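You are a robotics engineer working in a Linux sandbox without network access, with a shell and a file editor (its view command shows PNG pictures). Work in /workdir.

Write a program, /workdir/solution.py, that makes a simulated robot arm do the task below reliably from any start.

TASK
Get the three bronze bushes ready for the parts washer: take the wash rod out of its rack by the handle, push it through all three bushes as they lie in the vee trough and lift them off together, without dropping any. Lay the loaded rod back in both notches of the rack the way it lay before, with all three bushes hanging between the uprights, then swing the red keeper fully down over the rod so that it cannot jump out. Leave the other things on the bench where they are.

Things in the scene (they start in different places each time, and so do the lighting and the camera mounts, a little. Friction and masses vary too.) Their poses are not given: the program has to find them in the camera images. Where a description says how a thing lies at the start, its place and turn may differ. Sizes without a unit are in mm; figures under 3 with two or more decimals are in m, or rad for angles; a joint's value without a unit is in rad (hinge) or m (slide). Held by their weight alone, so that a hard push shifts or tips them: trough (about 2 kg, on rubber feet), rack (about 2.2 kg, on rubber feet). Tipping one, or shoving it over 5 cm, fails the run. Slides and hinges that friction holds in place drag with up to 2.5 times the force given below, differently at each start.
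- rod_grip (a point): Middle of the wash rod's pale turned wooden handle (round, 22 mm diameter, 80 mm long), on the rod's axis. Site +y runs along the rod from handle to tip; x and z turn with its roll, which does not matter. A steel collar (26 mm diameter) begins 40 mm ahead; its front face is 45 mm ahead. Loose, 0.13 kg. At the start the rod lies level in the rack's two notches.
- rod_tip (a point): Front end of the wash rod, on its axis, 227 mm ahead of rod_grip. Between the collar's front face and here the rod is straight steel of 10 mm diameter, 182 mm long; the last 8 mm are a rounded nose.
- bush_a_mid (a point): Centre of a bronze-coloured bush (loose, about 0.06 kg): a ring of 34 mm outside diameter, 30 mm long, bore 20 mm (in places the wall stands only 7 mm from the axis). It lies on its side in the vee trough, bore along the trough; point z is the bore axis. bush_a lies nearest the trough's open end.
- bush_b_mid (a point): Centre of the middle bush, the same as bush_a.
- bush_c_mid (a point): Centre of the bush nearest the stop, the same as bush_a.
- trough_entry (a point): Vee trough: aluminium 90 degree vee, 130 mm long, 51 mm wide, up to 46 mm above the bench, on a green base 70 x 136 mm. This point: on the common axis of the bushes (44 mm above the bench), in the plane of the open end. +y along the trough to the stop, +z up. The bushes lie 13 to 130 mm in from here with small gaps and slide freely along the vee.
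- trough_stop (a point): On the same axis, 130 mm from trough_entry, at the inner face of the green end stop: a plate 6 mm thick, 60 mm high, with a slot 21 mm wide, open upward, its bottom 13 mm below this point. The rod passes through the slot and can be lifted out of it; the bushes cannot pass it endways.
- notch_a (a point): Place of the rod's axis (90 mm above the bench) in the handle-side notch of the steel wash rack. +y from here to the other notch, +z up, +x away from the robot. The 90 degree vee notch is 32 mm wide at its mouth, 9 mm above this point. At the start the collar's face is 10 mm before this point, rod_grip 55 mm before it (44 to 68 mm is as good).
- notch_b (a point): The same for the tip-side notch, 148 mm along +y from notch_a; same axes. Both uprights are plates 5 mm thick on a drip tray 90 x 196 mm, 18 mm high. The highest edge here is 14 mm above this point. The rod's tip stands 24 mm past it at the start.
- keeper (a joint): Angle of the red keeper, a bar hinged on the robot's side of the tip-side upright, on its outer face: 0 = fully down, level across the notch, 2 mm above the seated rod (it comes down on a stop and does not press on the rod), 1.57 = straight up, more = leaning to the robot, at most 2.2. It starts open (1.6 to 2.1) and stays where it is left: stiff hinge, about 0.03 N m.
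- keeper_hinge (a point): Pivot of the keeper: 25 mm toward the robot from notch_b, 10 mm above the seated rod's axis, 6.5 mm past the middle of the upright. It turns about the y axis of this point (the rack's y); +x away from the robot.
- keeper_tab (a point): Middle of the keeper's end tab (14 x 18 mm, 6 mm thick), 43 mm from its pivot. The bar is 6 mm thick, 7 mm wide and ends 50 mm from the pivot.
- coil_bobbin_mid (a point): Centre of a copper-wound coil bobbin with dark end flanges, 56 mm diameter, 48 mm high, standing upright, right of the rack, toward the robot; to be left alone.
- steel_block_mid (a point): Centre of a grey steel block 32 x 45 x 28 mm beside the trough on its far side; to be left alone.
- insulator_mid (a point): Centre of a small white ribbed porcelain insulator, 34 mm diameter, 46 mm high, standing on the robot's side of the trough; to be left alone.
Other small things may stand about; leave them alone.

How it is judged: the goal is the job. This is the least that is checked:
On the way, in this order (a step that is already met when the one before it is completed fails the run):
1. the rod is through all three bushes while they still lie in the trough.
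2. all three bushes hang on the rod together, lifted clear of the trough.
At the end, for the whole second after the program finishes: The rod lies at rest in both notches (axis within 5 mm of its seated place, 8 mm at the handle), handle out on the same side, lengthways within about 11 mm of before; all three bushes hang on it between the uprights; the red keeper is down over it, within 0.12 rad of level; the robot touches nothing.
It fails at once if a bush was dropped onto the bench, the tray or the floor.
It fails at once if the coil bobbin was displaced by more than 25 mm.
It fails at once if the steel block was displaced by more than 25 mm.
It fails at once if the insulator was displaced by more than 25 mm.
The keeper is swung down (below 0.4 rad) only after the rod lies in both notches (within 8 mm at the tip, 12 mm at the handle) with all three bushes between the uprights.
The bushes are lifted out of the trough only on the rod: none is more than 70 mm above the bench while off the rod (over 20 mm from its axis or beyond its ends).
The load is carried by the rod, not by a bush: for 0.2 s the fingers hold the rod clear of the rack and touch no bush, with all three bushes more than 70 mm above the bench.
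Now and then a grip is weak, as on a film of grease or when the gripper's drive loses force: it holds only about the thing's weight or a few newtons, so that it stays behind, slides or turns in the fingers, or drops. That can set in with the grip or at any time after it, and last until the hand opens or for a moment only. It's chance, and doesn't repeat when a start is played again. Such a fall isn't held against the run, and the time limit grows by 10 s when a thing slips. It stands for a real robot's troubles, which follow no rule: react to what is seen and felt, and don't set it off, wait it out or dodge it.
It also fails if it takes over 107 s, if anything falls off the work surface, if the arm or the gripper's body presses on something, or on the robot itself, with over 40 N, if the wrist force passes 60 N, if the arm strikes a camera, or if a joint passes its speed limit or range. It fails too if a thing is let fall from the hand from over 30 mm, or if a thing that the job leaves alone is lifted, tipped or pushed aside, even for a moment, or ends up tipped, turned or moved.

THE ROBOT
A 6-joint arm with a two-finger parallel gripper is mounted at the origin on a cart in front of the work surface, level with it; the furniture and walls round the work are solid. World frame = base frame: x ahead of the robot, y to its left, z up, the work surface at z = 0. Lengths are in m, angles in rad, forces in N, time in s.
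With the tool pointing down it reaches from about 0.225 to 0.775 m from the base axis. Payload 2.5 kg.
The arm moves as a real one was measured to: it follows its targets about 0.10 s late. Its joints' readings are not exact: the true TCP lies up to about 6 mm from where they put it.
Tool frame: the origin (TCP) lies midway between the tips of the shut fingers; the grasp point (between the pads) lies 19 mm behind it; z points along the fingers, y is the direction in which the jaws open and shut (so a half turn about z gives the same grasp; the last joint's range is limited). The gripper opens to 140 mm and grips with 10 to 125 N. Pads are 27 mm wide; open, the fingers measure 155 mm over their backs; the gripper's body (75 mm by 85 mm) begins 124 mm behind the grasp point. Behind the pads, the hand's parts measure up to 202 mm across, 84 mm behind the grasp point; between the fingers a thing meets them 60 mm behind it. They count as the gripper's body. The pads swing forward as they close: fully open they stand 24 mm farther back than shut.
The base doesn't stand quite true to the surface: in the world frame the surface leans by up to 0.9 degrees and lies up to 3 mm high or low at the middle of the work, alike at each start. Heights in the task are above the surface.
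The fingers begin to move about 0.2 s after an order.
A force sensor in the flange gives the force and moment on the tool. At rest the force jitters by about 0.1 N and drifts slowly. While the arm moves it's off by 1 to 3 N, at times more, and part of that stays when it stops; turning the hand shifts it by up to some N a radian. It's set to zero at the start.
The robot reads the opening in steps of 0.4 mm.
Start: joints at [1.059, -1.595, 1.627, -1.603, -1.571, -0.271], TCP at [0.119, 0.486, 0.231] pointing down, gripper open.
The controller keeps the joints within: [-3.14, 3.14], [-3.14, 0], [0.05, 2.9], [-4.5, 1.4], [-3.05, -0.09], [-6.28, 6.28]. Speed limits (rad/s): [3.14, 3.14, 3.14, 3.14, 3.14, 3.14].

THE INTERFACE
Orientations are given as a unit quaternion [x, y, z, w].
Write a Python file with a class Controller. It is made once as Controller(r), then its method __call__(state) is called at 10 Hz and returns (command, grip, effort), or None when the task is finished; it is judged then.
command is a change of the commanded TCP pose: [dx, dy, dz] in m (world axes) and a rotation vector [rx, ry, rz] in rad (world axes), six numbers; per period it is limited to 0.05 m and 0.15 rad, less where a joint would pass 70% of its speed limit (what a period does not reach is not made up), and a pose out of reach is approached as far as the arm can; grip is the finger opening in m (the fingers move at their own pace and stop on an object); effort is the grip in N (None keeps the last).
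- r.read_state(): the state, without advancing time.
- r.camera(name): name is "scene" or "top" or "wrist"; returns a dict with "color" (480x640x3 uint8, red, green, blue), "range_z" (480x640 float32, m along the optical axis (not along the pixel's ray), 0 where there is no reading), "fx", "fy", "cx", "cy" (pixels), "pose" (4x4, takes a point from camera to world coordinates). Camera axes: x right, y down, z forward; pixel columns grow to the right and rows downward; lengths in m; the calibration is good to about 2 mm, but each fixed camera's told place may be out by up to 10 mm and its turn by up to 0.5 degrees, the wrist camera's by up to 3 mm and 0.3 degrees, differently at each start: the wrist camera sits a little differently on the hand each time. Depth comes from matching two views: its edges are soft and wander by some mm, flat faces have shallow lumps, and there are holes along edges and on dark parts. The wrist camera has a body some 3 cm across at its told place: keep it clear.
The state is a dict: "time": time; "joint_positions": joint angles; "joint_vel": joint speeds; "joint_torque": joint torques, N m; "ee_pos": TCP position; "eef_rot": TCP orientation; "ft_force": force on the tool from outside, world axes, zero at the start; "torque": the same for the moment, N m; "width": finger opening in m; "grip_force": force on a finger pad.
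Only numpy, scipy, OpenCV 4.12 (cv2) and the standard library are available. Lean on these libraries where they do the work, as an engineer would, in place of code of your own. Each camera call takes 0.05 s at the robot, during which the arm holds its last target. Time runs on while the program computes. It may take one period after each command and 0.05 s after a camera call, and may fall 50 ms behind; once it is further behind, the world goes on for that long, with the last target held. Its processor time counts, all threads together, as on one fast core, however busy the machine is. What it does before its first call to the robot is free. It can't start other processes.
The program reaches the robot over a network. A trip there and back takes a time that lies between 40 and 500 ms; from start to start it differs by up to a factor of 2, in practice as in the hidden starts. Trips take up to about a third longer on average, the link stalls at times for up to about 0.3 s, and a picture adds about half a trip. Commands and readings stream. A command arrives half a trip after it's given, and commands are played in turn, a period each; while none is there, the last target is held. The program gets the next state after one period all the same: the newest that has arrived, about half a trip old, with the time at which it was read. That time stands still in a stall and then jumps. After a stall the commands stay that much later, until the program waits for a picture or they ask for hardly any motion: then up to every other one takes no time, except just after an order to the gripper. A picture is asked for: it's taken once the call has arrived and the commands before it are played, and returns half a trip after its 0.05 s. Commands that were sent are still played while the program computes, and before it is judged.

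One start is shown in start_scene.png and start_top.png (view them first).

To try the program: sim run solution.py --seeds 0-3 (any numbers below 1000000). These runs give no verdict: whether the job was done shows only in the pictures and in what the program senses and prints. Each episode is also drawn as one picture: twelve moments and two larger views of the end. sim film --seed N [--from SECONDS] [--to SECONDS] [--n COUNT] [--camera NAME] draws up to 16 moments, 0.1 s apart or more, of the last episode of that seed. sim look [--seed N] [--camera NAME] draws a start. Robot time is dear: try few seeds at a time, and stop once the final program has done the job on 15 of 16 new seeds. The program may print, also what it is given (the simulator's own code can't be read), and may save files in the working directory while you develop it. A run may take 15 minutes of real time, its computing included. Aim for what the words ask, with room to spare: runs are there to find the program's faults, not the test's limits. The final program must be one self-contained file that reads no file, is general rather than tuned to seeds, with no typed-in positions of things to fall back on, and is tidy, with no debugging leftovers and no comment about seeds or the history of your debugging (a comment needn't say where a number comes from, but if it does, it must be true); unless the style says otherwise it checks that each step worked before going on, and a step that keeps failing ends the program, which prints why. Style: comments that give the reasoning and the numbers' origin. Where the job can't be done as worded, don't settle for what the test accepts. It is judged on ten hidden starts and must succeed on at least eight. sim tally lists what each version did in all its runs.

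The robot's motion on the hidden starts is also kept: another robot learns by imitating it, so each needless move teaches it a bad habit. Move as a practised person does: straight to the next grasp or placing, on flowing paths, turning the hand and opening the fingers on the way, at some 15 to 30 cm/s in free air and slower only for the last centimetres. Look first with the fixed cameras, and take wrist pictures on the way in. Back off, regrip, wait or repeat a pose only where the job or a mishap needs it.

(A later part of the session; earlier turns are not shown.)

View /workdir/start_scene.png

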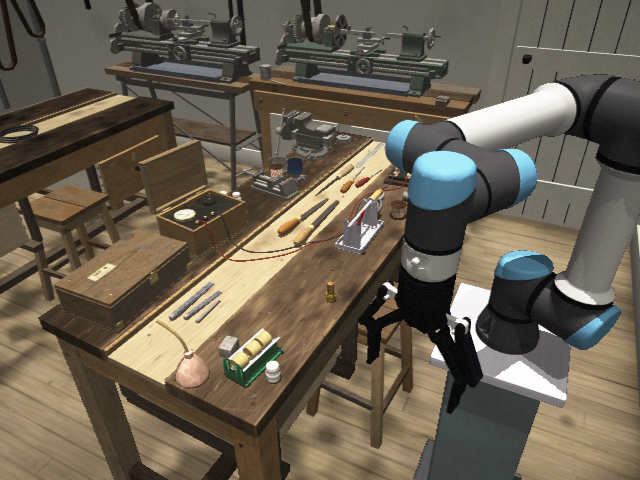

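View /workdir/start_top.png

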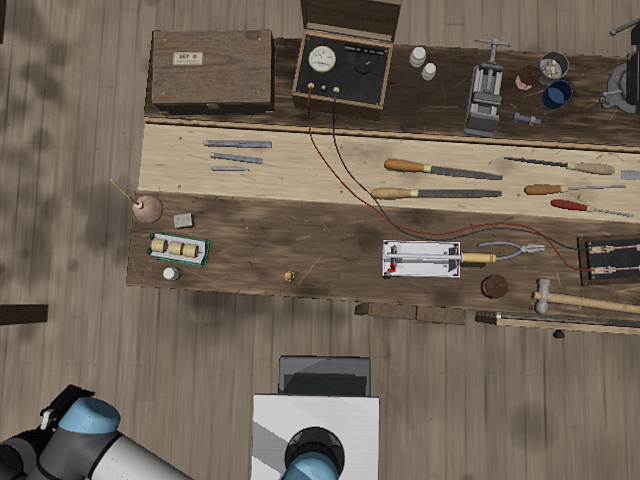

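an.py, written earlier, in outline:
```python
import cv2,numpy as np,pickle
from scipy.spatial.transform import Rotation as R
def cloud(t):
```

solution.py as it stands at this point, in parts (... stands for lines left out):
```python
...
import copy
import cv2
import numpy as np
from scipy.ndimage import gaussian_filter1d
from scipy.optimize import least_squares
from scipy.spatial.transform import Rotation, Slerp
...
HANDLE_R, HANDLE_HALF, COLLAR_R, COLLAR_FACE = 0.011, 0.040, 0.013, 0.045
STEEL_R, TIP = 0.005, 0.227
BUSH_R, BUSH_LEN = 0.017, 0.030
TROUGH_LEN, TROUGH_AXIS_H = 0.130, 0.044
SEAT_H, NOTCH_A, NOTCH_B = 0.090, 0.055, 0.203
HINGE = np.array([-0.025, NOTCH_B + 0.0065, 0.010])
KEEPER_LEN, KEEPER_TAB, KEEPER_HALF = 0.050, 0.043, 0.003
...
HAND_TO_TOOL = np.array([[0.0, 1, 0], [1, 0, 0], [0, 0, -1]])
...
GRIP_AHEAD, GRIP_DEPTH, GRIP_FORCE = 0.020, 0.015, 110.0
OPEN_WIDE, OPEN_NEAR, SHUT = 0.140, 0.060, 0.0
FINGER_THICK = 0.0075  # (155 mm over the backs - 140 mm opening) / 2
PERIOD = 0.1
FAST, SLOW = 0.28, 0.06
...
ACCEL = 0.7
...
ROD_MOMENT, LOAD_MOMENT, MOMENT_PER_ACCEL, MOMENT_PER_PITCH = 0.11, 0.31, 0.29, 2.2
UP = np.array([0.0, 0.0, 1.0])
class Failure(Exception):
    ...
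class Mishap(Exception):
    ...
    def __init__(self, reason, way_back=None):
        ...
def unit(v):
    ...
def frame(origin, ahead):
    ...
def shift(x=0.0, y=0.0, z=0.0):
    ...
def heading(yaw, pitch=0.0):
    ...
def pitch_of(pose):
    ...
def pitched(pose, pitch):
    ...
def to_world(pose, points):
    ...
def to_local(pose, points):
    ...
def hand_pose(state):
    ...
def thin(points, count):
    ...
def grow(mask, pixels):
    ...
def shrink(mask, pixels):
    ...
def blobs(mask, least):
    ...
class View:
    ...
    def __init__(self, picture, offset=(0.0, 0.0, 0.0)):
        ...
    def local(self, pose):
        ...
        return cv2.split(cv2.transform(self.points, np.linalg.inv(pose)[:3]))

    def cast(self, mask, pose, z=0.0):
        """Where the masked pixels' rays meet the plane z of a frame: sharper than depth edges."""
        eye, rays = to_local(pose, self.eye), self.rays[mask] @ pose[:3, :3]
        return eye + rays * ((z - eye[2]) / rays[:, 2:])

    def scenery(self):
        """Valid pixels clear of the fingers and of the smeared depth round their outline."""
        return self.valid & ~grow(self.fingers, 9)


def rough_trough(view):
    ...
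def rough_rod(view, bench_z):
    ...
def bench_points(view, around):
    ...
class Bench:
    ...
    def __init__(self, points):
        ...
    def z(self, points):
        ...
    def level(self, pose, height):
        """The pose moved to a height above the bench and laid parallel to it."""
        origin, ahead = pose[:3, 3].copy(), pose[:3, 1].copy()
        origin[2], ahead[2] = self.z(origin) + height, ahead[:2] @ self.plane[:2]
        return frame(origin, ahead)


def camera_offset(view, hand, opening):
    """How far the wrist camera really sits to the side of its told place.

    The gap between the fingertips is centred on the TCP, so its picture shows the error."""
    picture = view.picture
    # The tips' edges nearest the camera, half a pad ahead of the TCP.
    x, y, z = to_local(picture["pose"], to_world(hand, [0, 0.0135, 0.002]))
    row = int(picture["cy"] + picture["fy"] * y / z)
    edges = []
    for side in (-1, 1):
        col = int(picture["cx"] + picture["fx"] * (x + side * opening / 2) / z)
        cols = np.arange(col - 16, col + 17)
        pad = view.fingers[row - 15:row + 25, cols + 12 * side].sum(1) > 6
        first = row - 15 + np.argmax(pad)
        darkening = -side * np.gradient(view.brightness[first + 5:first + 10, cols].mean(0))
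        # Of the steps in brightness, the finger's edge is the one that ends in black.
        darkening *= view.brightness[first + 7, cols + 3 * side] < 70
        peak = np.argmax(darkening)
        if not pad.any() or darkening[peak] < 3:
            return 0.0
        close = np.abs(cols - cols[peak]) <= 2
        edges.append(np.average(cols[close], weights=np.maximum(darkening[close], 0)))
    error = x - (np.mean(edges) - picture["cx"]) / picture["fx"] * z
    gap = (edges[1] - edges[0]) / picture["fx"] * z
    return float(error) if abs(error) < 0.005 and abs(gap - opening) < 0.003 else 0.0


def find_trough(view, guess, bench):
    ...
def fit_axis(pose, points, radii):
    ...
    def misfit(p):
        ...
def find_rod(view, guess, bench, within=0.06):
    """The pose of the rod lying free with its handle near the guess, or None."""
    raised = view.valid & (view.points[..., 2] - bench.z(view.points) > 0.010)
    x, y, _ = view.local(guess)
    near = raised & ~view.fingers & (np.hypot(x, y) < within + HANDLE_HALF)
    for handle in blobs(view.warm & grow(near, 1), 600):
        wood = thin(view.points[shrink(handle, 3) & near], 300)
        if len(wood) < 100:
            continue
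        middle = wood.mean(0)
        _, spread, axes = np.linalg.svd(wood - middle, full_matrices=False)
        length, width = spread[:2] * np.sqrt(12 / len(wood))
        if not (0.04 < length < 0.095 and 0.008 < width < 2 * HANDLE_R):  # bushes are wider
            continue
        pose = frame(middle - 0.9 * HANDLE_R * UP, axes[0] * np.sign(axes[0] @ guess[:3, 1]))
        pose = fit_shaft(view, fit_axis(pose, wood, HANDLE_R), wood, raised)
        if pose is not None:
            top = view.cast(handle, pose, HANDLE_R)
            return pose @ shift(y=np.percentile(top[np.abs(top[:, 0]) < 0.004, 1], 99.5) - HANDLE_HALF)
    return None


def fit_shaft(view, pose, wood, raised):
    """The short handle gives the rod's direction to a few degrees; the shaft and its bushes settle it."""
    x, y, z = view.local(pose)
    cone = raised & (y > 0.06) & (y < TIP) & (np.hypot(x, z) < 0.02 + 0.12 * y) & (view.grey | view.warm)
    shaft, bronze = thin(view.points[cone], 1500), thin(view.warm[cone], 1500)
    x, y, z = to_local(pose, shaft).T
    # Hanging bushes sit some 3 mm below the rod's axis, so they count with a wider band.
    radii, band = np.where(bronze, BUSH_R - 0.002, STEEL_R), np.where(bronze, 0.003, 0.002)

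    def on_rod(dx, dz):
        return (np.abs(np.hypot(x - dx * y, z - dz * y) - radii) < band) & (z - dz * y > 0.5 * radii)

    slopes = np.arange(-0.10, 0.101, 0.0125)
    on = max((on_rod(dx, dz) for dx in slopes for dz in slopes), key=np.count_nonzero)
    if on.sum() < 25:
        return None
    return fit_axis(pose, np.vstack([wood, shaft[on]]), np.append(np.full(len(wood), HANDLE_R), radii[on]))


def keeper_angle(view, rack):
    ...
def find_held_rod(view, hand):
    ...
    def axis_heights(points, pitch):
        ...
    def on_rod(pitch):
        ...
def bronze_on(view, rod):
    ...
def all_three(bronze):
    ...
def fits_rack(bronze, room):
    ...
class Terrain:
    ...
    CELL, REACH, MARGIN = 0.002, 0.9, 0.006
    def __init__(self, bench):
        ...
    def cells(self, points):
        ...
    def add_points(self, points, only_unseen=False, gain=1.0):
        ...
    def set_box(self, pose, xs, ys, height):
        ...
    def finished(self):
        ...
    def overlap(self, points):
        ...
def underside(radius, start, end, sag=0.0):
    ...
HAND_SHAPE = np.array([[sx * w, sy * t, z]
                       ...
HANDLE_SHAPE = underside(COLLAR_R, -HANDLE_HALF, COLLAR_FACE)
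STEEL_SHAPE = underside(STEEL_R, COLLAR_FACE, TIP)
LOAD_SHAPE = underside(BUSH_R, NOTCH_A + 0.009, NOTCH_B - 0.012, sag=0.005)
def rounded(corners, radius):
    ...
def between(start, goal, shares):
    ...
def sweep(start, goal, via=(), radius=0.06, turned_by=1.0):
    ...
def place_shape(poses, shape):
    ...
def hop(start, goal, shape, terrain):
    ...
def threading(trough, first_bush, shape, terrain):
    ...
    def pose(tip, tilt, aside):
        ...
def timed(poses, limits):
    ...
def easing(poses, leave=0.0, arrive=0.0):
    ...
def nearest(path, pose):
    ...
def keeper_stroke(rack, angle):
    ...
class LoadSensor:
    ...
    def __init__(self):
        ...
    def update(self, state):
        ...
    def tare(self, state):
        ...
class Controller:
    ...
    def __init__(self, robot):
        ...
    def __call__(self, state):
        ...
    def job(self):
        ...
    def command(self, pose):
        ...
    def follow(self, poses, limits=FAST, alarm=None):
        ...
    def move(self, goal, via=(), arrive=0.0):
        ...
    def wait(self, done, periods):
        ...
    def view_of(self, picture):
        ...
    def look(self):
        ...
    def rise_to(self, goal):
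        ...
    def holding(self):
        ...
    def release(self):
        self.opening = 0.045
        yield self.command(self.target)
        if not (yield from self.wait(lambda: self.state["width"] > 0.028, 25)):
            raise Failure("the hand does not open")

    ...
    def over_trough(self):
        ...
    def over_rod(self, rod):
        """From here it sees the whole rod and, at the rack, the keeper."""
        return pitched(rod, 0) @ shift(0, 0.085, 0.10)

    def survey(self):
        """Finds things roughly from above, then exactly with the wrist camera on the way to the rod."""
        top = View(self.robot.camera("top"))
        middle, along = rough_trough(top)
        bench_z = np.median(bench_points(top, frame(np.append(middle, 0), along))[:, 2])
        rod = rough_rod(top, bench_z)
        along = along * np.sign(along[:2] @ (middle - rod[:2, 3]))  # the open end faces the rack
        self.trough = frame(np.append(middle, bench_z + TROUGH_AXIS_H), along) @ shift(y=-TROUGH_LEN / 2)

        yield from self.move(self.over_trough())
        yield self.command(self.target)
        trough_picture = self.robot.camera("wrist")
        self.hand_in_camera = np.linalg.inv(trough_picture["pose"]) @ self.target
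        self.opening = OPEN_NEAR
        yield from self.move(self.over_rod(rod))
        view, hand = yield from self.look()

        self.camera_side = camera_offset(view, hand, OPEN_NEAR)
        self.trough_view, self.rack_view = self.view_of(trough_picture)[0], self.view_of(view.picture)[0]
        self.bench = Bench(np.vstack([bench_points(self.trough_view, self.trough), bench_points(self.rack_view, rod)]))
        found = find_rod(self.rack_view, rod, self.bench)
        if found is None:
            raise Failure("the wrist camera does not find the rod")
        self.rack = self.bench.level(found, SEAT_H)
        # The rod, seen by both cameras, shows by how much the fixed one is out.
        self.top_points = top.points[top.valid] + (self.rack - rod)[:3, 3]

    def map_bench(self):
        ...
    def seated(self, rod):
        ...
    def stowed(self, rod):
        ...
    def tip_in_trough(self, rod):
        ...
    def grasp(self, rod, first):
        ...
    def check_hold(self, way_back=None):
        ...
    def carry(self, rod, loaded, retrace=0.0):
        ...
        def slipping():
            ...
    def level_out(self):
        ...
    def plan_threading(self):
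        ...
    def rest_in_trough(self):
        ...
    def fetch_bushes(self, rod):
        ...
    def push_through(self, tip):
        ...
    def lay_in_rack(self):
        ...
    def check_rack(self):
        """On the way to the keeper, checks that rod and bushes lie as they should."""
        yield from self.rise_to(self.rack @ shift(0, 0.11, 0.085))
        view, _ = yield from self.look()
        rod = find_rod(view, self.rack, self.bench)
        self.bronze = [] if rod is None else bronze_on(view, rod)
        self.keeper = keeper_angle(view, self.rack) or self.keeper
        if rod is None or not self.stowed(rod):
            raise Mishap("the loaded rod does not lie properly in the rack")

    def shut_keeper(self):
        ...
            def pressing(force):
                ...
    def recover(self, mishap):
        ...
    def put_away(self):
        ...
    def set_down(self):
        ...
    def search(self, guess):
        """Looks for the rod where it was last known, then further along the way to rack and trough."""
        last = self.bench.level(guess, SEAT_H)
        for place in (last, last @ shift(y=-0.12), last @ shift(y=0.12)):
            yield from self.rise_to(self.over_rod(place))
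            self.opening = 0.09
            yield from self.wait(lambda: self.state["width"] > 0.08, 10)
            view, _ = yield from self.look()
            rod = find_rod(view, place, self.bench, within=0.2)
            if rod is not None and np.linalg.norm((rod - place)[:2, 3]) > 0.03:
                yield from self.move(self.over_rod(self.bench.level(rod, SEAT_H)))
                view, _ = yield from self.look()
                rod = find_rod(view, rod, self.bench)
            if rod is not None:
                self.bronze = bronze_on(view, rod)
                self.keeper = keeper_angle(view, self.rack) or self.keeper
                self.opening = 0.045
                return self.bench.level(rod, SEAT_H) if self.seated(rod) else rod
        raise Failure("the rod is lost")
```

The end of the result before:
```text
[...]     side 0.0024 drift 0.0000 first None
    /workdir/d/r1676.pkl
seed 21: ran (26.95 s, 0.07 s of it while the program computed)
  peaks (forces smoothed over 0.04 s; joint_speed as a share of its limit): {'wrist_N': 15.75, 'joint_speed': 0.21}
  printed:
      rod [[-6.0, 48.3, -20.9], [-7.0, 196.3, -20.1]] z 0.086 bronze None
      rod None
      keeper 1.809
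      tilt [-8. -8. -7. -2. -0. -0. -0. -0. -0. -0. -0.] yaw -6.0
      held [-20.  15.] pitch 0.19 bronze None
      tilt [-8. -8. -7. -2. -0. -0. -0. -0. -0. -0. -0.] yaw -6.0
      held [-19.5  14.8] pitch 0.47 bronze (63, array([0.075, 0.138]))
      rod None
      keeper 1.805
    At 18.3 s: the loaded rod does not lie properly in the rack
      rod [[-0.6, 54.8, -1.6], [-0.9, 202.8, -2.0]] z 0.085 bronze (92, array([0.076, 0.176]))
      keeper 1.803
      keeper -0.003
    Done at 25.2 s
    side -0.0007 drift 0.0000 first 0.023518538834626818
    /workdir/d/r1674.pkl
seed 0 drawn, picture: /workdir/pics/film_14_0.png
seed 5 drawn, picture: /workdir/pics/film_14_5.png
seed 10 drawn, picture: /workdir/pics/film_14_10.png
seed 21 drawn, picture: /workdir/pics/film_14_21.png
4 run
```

```bash
cd /workdir; cat > t2.py <<'E'
import pickle,sys,numpy as np,solution as S
from solution import *
np.set_printoptions(precision=3,suppress=True,linewidth=200)
for n,idx in ((1673,[2]),(1676,[2]),(1674,[2,3,6]),(1671,[2,3,6])):
  d=pickle.load(open(f'd/r{n}.pkl','rb'));b=Bench.__new__(Bench);b.plane=d['plane']
  top=View(d['pics'][0][1]);m,a=rough_trough(top);rod=rough_rod(top,np.median(bench_points(top,frame(np.append(m,0),a))[:,2]))
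  for i in idx:
    view=View(d['pics'][i][1])
    raised = view.valid & (view.points[..., 2] - b.z(view.points) > 0.010)
    x, y, _ = view.local(rod)
    near = raised & ~view.fingers & (np.hypot(x, y) < .1)
    for h in blobs(view.warm & grow(near, 1), 600):
      w=view.points[shrink(h,3)&near]
      if len(w)<100:continue
      sp=np.linalg.svd(w-w.mean(0),full_matrices=False)[1];print(n,i,h.sum(),len(w),sp*np.sqrt(12/len(w))*1e3,to_local(rod,w.mean(0)))
ims=[pickle.load(open(f'd/r{n}.pkl','rb'))['pics'][i][1]['color'][...,::-1] for n,i in((1673,2),(1676,2),(1671,2),(1674,3),(1674,6),(1673,1))]
cv2.imwrite('a.png',np.vstack([np.hstack(ims[:3]),np.hstack(ims[3:])]))
E
python3 t2.py
```

View /workdir/a.png

```text
1673 2 3913 2584 [68.667 25.605 18.681] [0.002 0.01  0.006]
1676 2 3770 2470 [65.232 29.366 19.993] [0.001 0.003 0.003]
1674 2 3645 2121 [70.    18.752 16.695] [-0.004 -0.005 -0.013]
1674 3 8875 6945 [74.915 20.702 17.745] [-0.006 -0.004 -0.012]
1674 6 2256 1203 [33.763 26.985  8.663] [-0.005  0.086 -0.012]
1674 6 2174 1245 [43.587 23.98  18.665] [-0.006  0.013 -0.014]
1671 2 3557 2481 [71.997 19.282 13.259] [-0.003  0.001 -0.   ]
1671 3 8410 6408 [69.509 18.699  9.262] [-0.004  0.005  0.001]
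1671 6 2868 1724 [60.594 19.509 16.454] [-0.005  0.011 -0.001]
1671 6 2515 1853 [28.576 27.228  9.432] [-0.004  0.085  0.002]
```

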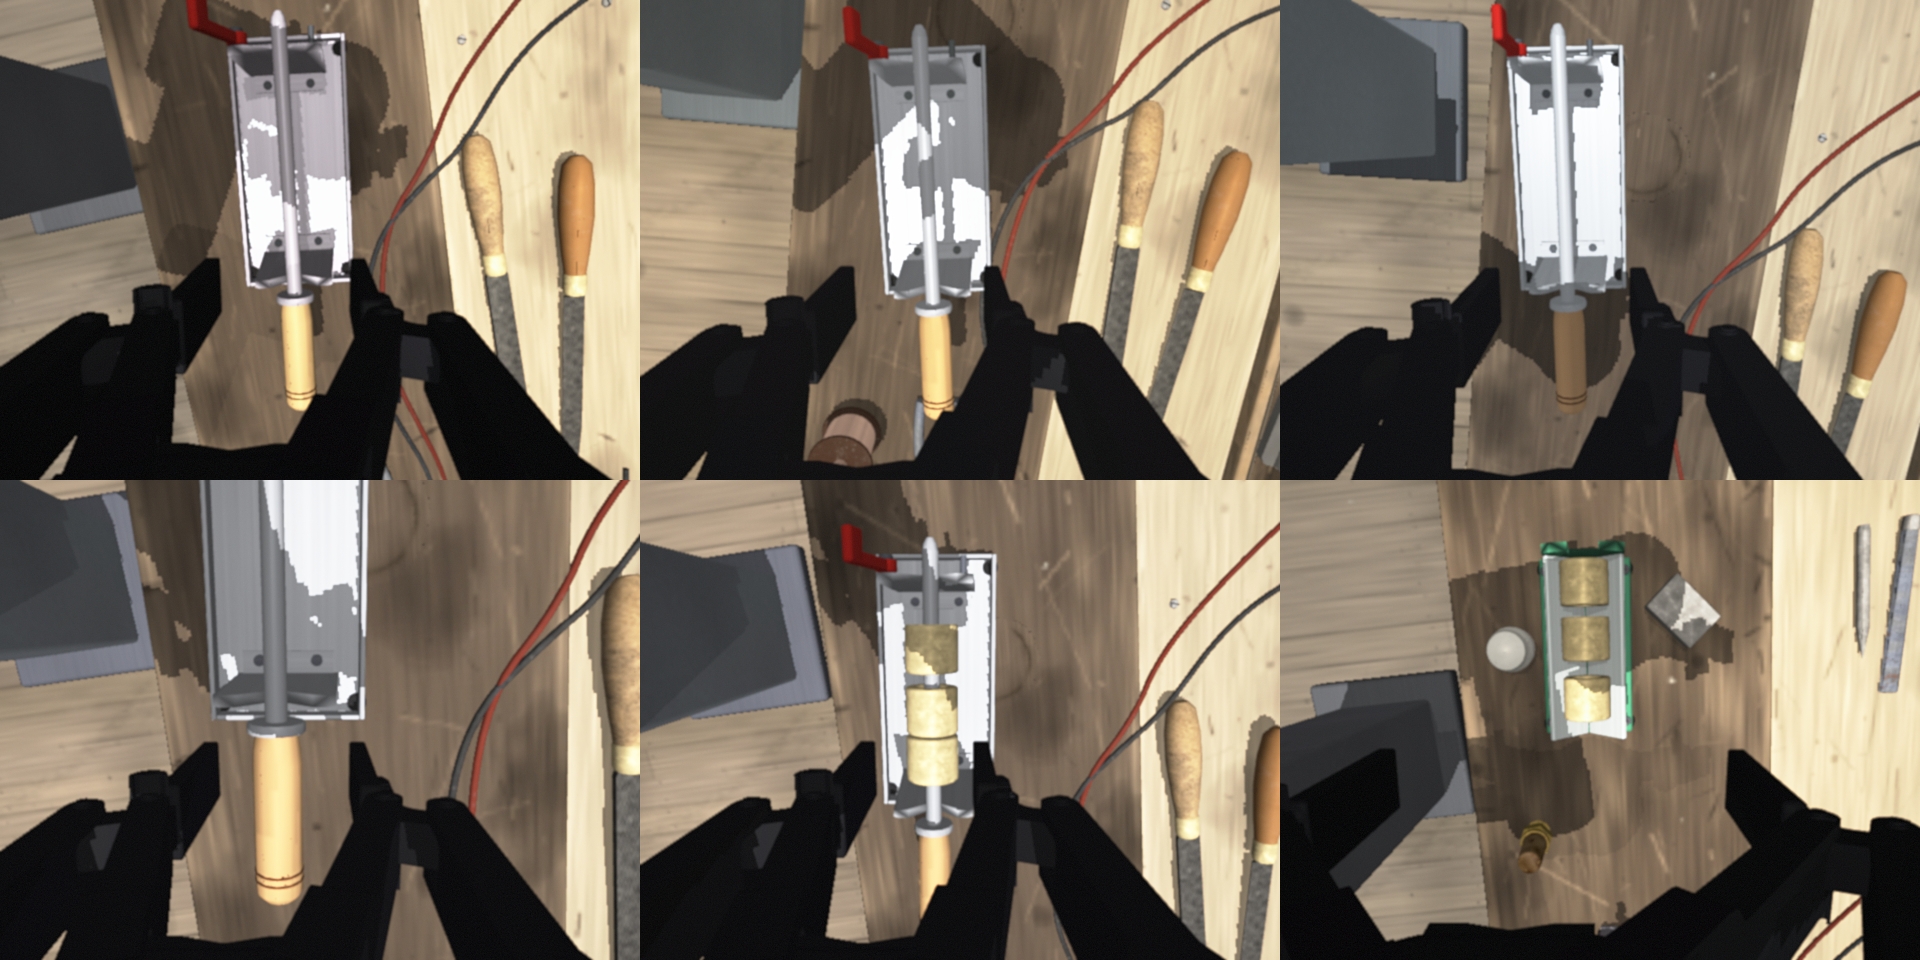

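```bash
cd /workdir; python3 - <<'E'
s=open('solution.py').read()
def rep(a,b):
    global s
    assert s.count(a)==1,a
    s=s.replace(a,b)
rep('''    def scenery(self):''','''    def solid(self):
        """Valid pixels on surfaces, without the depth that is smeared from an edge to the background."""
        block = np.ones((3, 3), np.uint8)
        nearest_by = cv2.erode(np.where(self.valid, self.depth, np.float32(9)), block)
        return self.valid & (cv2.dilate(self.depth, block) - nearest_by < 0.006)

    def scenery(self):''')
rep('''    near = raised & ~view.fingers & (np.hypot(x, y) < within + HANDLE_HALF)
    for handle in blobs(view.warm & grow(near, 1), 600):
        wood = thin(view.points[shrink(handle, 3) & near], 300)
        if len(wood) < 100:
            continue
''','''    near = raised & view.solid() & ~view.fingers & (np.hypot(x, y) < within + HANDLE_HALF)
    for handle in blobs(view.warm & near, 500):
        wood = thin(view.points[handle], 300)
''')
rep("0.008 < width < 2 * HANDLE_R)","0.008 < width < 2.2 * HANDLE_R)")
rep("top = view.cast(handle, pose, HANDLE_R)","top = view.cast(view.warm & grow(handle, 4), pose, HANDLE_R)")
rep("        self.opening = 0.045\n        yield self.command","        self.opening = OPEN_NEAR\n        yield self.command")
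rep("self.rack @ shift(0, 0.11, 0.085)","self.rack @ shift(0.008, 0.10, 0.085)")
rep("shift(0, 0.085, 0.10)","shift(0.006, 0.09, 0.105)")
open('solution.py','w').write(s)
E
cat > t2.py <<'E'
import pickle,sys,time,numpy as np,solution as S
from solution import *
np.set_printoptions(precision=3,suppress=True,linewidth=200)
src=open('solution.py').read().replace("        peak = np.argmax(darkening)\n","        peak = np.argmax(darkening);print('   ',side,first,row,peak,darkening.max().round(1),end='')\n").replace("    return float(error) if","    print(' gap',gap-opening,error)\n    return float(error) if")
G={};exec(src,G)
for n,idx in ((1673,[2]),(1676,[2]),(1674,[2,3,6,7]),(1671,[2,3,6]),(1433,[2,6]),(1511,[2,6]),(1509,[2,6])):
  d=pickle.load(open(f'd/r{n}.pkl','rb'));b=Bench.__new__(Bench);b.plane=d['plane']
  top=View(d['pics'][0][1]);m,a=rough_trough(top);rod=rough_rod(top,np.median(bench_points(top,frame(np.append(m,0),a))[:,2]))
  G['camera_offset'](View(d['pics'][2][1]),d['pics'][2][2],.06)
  for i in idx:
    view=View(d['pics'][i][1]);t=time.time();r=find_rod(view,rod,b)
    print(n,i,None if r is None else (to_local(b.level(rod,.09),to_world(r,[[0,0,0],[0,.2,0]]))*1e3).round(1).tolist(),round(time.time()-t,3))
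E
python3 t2.py
```

```text
    -1 260 261 20 33.4    1 259 261 12 72.2 gap -0.0033967176796254675 0.0003511932679274264
1673 2 [[2.6, 6.2, -0.3], [-7.0, 206.0, 1.2]] 0.047
    -1 268 261 14 34.9    1 267 261 11 68.0 gap -0.00128116611071738 0.0018277213247543042
1676 2 [[0.8, -2.3, -0.4], [-6.5, 197.6, 1.4]] 0.033
    -1 267 261 18 43.8    1 263 261 20 35.7 gap 0.000900733530012264 -0.0012092090922532321
1674 2 [[-5.0, -6.7, -1.1], [-6.7, 193.3, 0.6]] 0.035
1674 3 [[-7.0, -6.5, -0.7], [-8.8, 193.5, 1.3]] 0.032
1674 6 None 0.012
1674 7 [[-5.6, -6.9, -1.4], [-7.2, 193.0, -2.0]] 0.034
    -1 267 261 19 14.6    1 267 261 5 66.0 gap -0.006580829456384031 0.0020636403519955597
1671 2 [[-3.8, -0.7, 0.2], [-8.2, 199.3, 1.2]] 0.032
1671 3 [[-4.6, -0.5, 1.2], [-9.3, 199.4, 2.5]] 0.036
1671 6 [[-3.4, -1.4, -0.6], [-7.6, 198.5, -1.2]] 0.037
    -1 267 261 13 36.2    1 267 261 14 31.3 gap 0.0005286788149837171 0.001446754080728474
1433 2 [[7.7, -11.7, -0.1], [-4.8, 187.9, 1.3]] 0.031
1433 6 [[8.1, -12.1, -0.4], [-4.4, 187.5, -1.5]] 0.036
    -1 265 261 18 39.3    1 266 261 21 33.5 gap 0.0013194976629614177 -0.0014224069137714727
1511 2 [[-1.2, 5.1, -0.3], [-4.8, 205.1, 1.1]] 0.035
1511 6 [[-0.6, 4.6, -0.4], [-5.0, 204.6, -2.1]] 0.034
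    -1 268 261 19 13.2    1 267 261 21 25.5 gap 0.0008115678563858988 -0.0016940822180498347
1509 2 [[-4.1, -0.7, 0.2], [-8.8, 199.2, 0.8]] 0.051
1509 6 [[-3.3, -1.2, -4.6], [-7.8, 198.2, 10.5]] 0.059
```

```bash
cd /workdir; python3 - <<'E'
s=open('solution.py').read()
def rep(a,b):
    global s
    assert s.count(a)==1,a
    s=s.replace(a,b)
i=s.index("    edges = []\n");j=s.index("    error = x - (np.mean(edges)")
s=s[:i]+'''    edges = []
    for side in (-1, 1):
        # Columns running from within the gap out across one finger.
        cols = int(picture["cx"] + picture["fx"] * (x + side * opening / 2) / z) + side * np.arange(-14, 26)
        pad = view.fingers[row - 15:row + 25, cols].sum(1) > 8
        if not pad.any():
            return 0.0
        first = row - 15 + np.argmax(pad)
        rows = slice(first + 5, first + 10)
        finger, brightness = view.fingers[rows, cols].mean(0) > 0.3, view.brightness[rows, cols].mean(0)
        # Depth edges are soft, so the edge is where the colour has become as black as the finger.
        black = np.median(brightness[finger][:10]) if finger.any() else 0
        edges.append(cols[np.argmax((brightness < black + 12) & np.maximum.accumulate(np.roll(finger, -3)))])
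'''+s[j:]
rep("abs(gap - opening) < 0.003","abs(gap - opening) < 0.004")
rep("(0.04 < length < 0.095","(0.03 < length < 0.095")
rep('''        pose = frame(middle - 0.9 * HANDLE_R * UP, axes[0] * np.sign(axes[0] @ guess[:3, 1]))
        pose = fit_shaft(view, fit_axis(pose, wood, HANDLE_R), wood, raised)
''','''        centre = middle - 0.8 * HANDLE_R * UP
        if length > 0.055:
            pose = fit_axis(frame(centre, axes[0] * np.sign(axes[0] @ guess[:3, 1])), wood, HANDLE_R)
        else:  # too much of it is hidden to tell its direction
            pose = frame(centre, guess[:3, 1])
        pose = fit_shaft(view, pose, wood, raised)
''')
open('solution.py','w').write(s)
E
python3 t2.py
```

```text
 gap 0.0023118586641589084 -0.0017007518618792385
1673 2 [[2.6, 6.2, -0.3], [-7.0, 206.0, 1.2]] 0.063
 gap 0.0013829678981278418 0.0014313132420152481
1676 2 [[0.8, -2.3, -0.4], [-6.5, 197.6, 1.4]] 0.048
 gap 0.0023252705741715687 -0.0014035186268431948
1674 2 [[-5.0, -6.7, -1.1], [-6.7, 193.3, 0.6]] 0.056
1674 3 [[-7.0, -6.5, -0.7], [-8.8, 193.5, 1.3]] 0.059
1674 6 [[-5.0, -6.7, -1.4], [-7.3, 193.3, -2.9]] 0.049
1674 7 [[-5.6, -6.9, -1.4], [-7.2, 193.0, -2.0]] 0.057
 gap 0.0018597018915840757 -0.0017217658735178137
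1671 2 [[-3.8, -0.7, 0.2], [-8.2, 199.3, 1.2]] 0.063
1671 3 [[-4.6, -0.5, 1.2], [-9.3, 199.4, 2.5]] 0.063
1671 6 [[-3.2, -1.5, -0.4], [-7.8, 198.5, -1.5]] 0.061
 gap 0.002302753031975413 0.0015236502612960695
1433 2 [[7.7, -11.7, -0.1], [-4.8, 187.9, 1.3]] 0.055
1433 6 [[8.1, -12.1, -0.3], [-4.4, 187.5, -1.6]] 0.05
 gap 0.002776108198204147 -0.0015839834268257386
1511 2 [[-1.2, 5.1, -0.3], [-4.8, 205.1, 1.1]] 0.058
1511 6 [[-0.6, 4.6, -0.4], [-5.0, 204.6, -2.1]] 0.055
 gap 0.001856303154994035 -0.0017473897958746216
1509 2 [[-4.1, -0.7, 0.2], [-8.8, 199.2, 0.8]] 0.055
1509 6 [[-3.3, -1.2, -4.6], [-7.8, 198.2, 10.5]] 0.053
```

```bash
cd /workdir; sed -i 's/abs(gap - opening) < 0.004/-0.001 < gap - opening < 0.005/; s/np.where(bronze, BUSH_R - 0.002, STEEL_R), np.where(bronze, 0.003, 0.002)/np.where(bronze, BUSH_R - 0.0035, STEEL_R), np.where(bronze, 0.0035, 0.002)/' solution.py; sim run dev.py --seeds 5,10,15,16,19,20,2,7 | grep -v drawn
```

```text
seed 5: ran (23.85 s, 0.06 s of it while the program computed)
  peaks (forces smoothed over 0.04 s; joint_speed as a share of its limit): {'wrist_N': 11.28, 'joint_speed': 0.25}
  printed:
      rod [[-0.8, 60.9, -1.4], [-7.9, 208.7, -0.6]] z 0.083 bronze None
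      rod [[-1.3, 55.4, 0.5], [-1.8, 203.4, 1.8]] z 0.084 bronze None
      keeper 1.818
      tilt [-17. -17. -16. -11. -11.  -9.  -5.  -2.  -0.  -0.  -0.] yaw 6.0
      held [-19.7  15.4] pitch 0.3 bronze None
      tilt [-17. -17. -16. -11. -11.  -9.  -5.  -2.  -0.  -0.  -0.] yaw 6.0
      held [-19.7  15.4] pitch 0.2 bronze (53, array([0.086, 0.138]))
      held [-19.4  15.5] pitch -0.17 bronze (54, array([0.085, 0.138]))
      rod [[1.0, 54.8, -0.3], [0.7, 202.8, 0.2]] z 0.083 bronze (91, array([0.086, 0.176]))
      keeper 1.818
      keeper 0.01
    Done at 22.2 s
    side -0.0011 drift -0.0013 first 0.02040216868839735
    /workdir/d/r1840.pkl
seed 10: ran (24.43 s)
  peaks (forces smoothed over 0.04 s; joint_speed as a share of its limit): {'wrist_N': 14.51, 'joint_speed': 0.23}
  printed:
      rod [[0.5, 52.9, -3.4], [-4.9, 200.8, -2.8]] z 0.082 bronze None
      rod [[-1.3, 55.1, 1.0], [-1.8, 203.1, 2.1]] z 0.083 bronze None
      keeper 1.657
      tilt [-4. -4. -4. -4. -3. -2. -2. -0. -0. -0. -0.] yaw -3.0
      held [-19.8  15.3] pitch 0.4 bronze None
      tilt [-4. -4. -4. -4. -3. -2. -2. -0. -0. -0. -0.] yaw -3.0
      held [-19.8  15.4] pitch 0.32 bronze (62, array([0.067, 0.138]))
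      rod [[1.2, 54.7, -0.3], [0.7, 202.7, 0.7]] z 0.082 bronze (94, array([0.068, 0.172]))
      keeper 1.649
      keeper 0.013
    Done at 22.7 s
    side 0.0015 drift -0.0013 first 0.020120542022197596
    /workdir/d/r1837.pkl
seed 15: ran (25.48 s)
  peaks (forces smoothed over 0.04 s; joint_speed as a share of its limit): {'wrist_N': 13.64, 'joint_speed': 0.2}
  printed:
      rod [[-1.4, 50.4, -4.3], [-3.1, 198.4, -4.3]] z 0.085 bronze None
      rod [[-1.0, 56.5, 1.4], [-1.1, 204.5, 2.2]] z 0.086 bronze None
      keeper 1.706
      tilt [-2. -2. -2. -2. -2. -1. -0. -0. -0. -0. -0.] yaw -2.0
      held [-18.4  16.4] pitch 0.11 bronze None
      tilt [-2. -2. -2. -2. -2. -1. -0. -0. -0. -0. -0.] yaw -2.0
      held [-18.8  16.3] pitch 0.25 bronze (59, array([0.07 , 0.136]))
      rod [[1.0, 55.0, 0.3], [1.2, 203.0, 0.7]] z 0.085 bronze (92, array([0.07 , 0.176]))
      keeper 1.706
      keeper 0.024
    Done at 23.8 s
    side 0.0029 drift -0.0010 first 0.018052853090717122
    /workdir/d/r1838.pkl
seed 16: stopped at 20.08 s: the force at the wrist passed 60 N (20.08 s, 0.07 s of it while the program computed)
  peaks (forces smoothed over 0.04 s; joint_speed as a share of its limit): {'wrist_N': 62.62, 'joint_speed': 0.22}
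  printed:
      rod [[6.6, 65.9, -1.4], [3.1, 213.8, -0.8]] z 0.087 bronze None
      rod [[-1.2, 55.4, 0.2], [-1.3, 203.4, 1.5]] z 0.087 bronze None
      keeper 2.015
      held [-19.8  15.1] pitch 0.23 bronze None
      held [-19.8  14.9] pitch 0.36 bronze (58, array([0.067, 0.138]))
      rod [[1.4, 55.3, -0.5], [1.3, 203.3, 0.1]] z 0.086 bronze (94, array([0.066, 0.176]))
      keeper 2.016
seed 19: ran (54.68 s, 0.05 s of it while the program computed)
  peaks (forces smoothed over 0.04 s; joint_speed as a share of its limit): {'wrist_N': 13.44, 'joint_speed': 0.22}
  printed:
      rod [[-8.8, 47.6, -0.3], [-8.8, 195.6, 1.1]] z 0.083 bronze None
      rod [[-1.1, 56.1, 1.2], [-1.6, 204.1, 3.2]] z 0.084 bronze None
      keeper 1.579
      tilt [-2. -2. -2. -2. -2. -1. -1. -0. -0. -0. -0.] yaw -2.0
      held [-19.2  15.5] pitch 0.51 bronze None
      tilt [-2. -2. -2. -2. -2. -1. -1. -0. -0. -0. -0.] yaw -2.0
    At 11.7 s: the rod does not go through
      held [-19.4  14.4] pitch -1.65 bronze None
      held [-19.4  14.4] pitch -1.63 bronze None
      rod [[1.1, 55.1, 0.0], [0.4, 203.1, 1.7]] z 0.083 bronze None
      keeper 1.587
      keeper 1.579
      tilt [-1. -1. -1. -1. -1. -0. -0. -0. -0. -0.] yaw -0.0
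      held [-20.1  15.4] pitch 0.63 bronze None
      held [-20.8  14.1] pitch -3.12 bronze None
    At 27.8 s: the rod has slipped in the hand
      held [-20.8  14.3] pitch -3.22 bronze None
      held [-20.8  14.1] pitch -3.1 bronze None
      held [-20.8  14.1] pitch -3.1 bronze None
      rod [[1.0, 55.1, 0.0], [0.5, 203.1, 1.6]] z 0.083 bronze None
      keeper 1.587
      tilt [-1. -1. -1. -1. -1. -0. -0. -0. -0. -0.] yaw -0.0
      held [-20.1  15.4] pitch 0.56 bronze None
      held [-20.1  15.5] pitch 0.57 bronze None
      tilt [-1. -1. -1. -1. -1. -0. -0. -0. -0. -0.] yaw -0.0
      held [-20.1  15.4] pitch 0.56 bronze (51, array([0.088, 0.138]))
      rod [[0.5, 54.8, -0.2], [-0.3, 202.8, 1.0]] z 0.083 bronze (88, array([0.091, 0.178]))
      keeper 1.584
      keeper 0.02
    Done at 53.0 s
    side 0.0013 drift -0.0011 first 0.04000000000000001
    /workdir/d/r1869.pkl
seed 20: ran (24.52 s, 0.05 s of it while the program computed)
  peaks (forces smoothed over 0.04 s; joint_speed as a share of its limit): {'wrist_N': 14.44, 'joint_speed': 0.26}
  printed:
      rod [[0.6, 69.2, -6.9], [-2.0, 217.1, -6.4]] z 0.085 bronze None
      rod [[-0.9, 55.6, 1.0], [-1.2, 203.6, 1.9]] z 0.086 bronze None
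      keeper 1.781
      held [-19.3  15.2] pitch 0.19 bronze None
      held [-19.3  15.3] pitch 0.14 bronze (60, array([0.067, 0.137]))
      rod [[1.4, 54.7, 0.0], [1.5, 202.7, 0.3]] z 0.085 bronze (94, array([0.067, 0.175]))
      keeper 1.774
      keeper 0.005
    Done at 22.9 s
    side -0.0007 drift -0.0009 first 0.017844700678689318
    /workdir/d/r1877.pkl
seed 2: ran (24.79 s, 0.07 s of it while the program computed)
  peaks (forces smoothed over 0.04 s; joint_speed as a share of its limit): {'wrist_N': 14.92, 'joint_speed': 0.21}
  printed:
      rod [[-7.5, 52.2, -13.8], [-13.7, 200.0, -12.8]] z 0.081 bronze None
      rod [[-1.4, 55.8, 2.1], [-1.1, 203.8, 3.6]] z 0.083 bronze None
      keeper 1.71
      tilt [-1. -1. -1. -1. -1. -1. -1. -1. -1. -0. -0.] yaw -1.0
      held [-19.4  16.6] pitch 0.38 bronze None
      tilt [-1. -1. -1. -1. -1. -1. -1. -1. -1. -0. -0.] yaw -1.0
      held [-19.4  16.6] pitch 0.43 bronze (62, array([0.067, 0.137]))
      rod [[1.4, 55.0, 0.4], [1.5, 203.0, 1.4]] z 0.081 bronze (95, array([0.067, 0.175]))
      keeper 1.7
      keeper 0.035
    Done at 23.1 s
    side -0.0011 drift -0.0014 first 0.01785457483710466
    /workdir/d/r1885.pkl
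seed 7: ran (27.06 s, 0.05 s of it while the program computed)
  peaks (forces smoothed over 0.04 s; joint_speed as a share of its limit): {'wrist_N': 15.73, 'joint_speed': 0.22}
  printed:
      rod [[-1.6, 60.2, -1.3], [-5.0, 208.2, -0.7]] z 0.085 bronze None
      rod [[-1.8, 55.9, 0.4], [-1.9, 203.9, 1.5]] z 0.085 bronze None
      keeper 1.641
      held [-19.2  15.2] pitch -2.9 bronze None
      held [-19.2  15.1] pitch -2.87 bronze None
      held [-19.4  15.1] pitch -2.88 bronze None
      held [-19.2  15. ] pitch -2.71 bronze (62, array([0.068, 0.138]))
      rod [[1.8, 54.4, -0.8], [1.8, 202.4, 0.0]] z 0.084 bronze (93, array([0.068, 0.178]))
      keeper 1.637
      keeper 0.003
    Done at 25.4 s
    side 0.0005 drift -0.0018 first 0.017589186826915543
    /workdir/d/r1893.pkl
8 run
```

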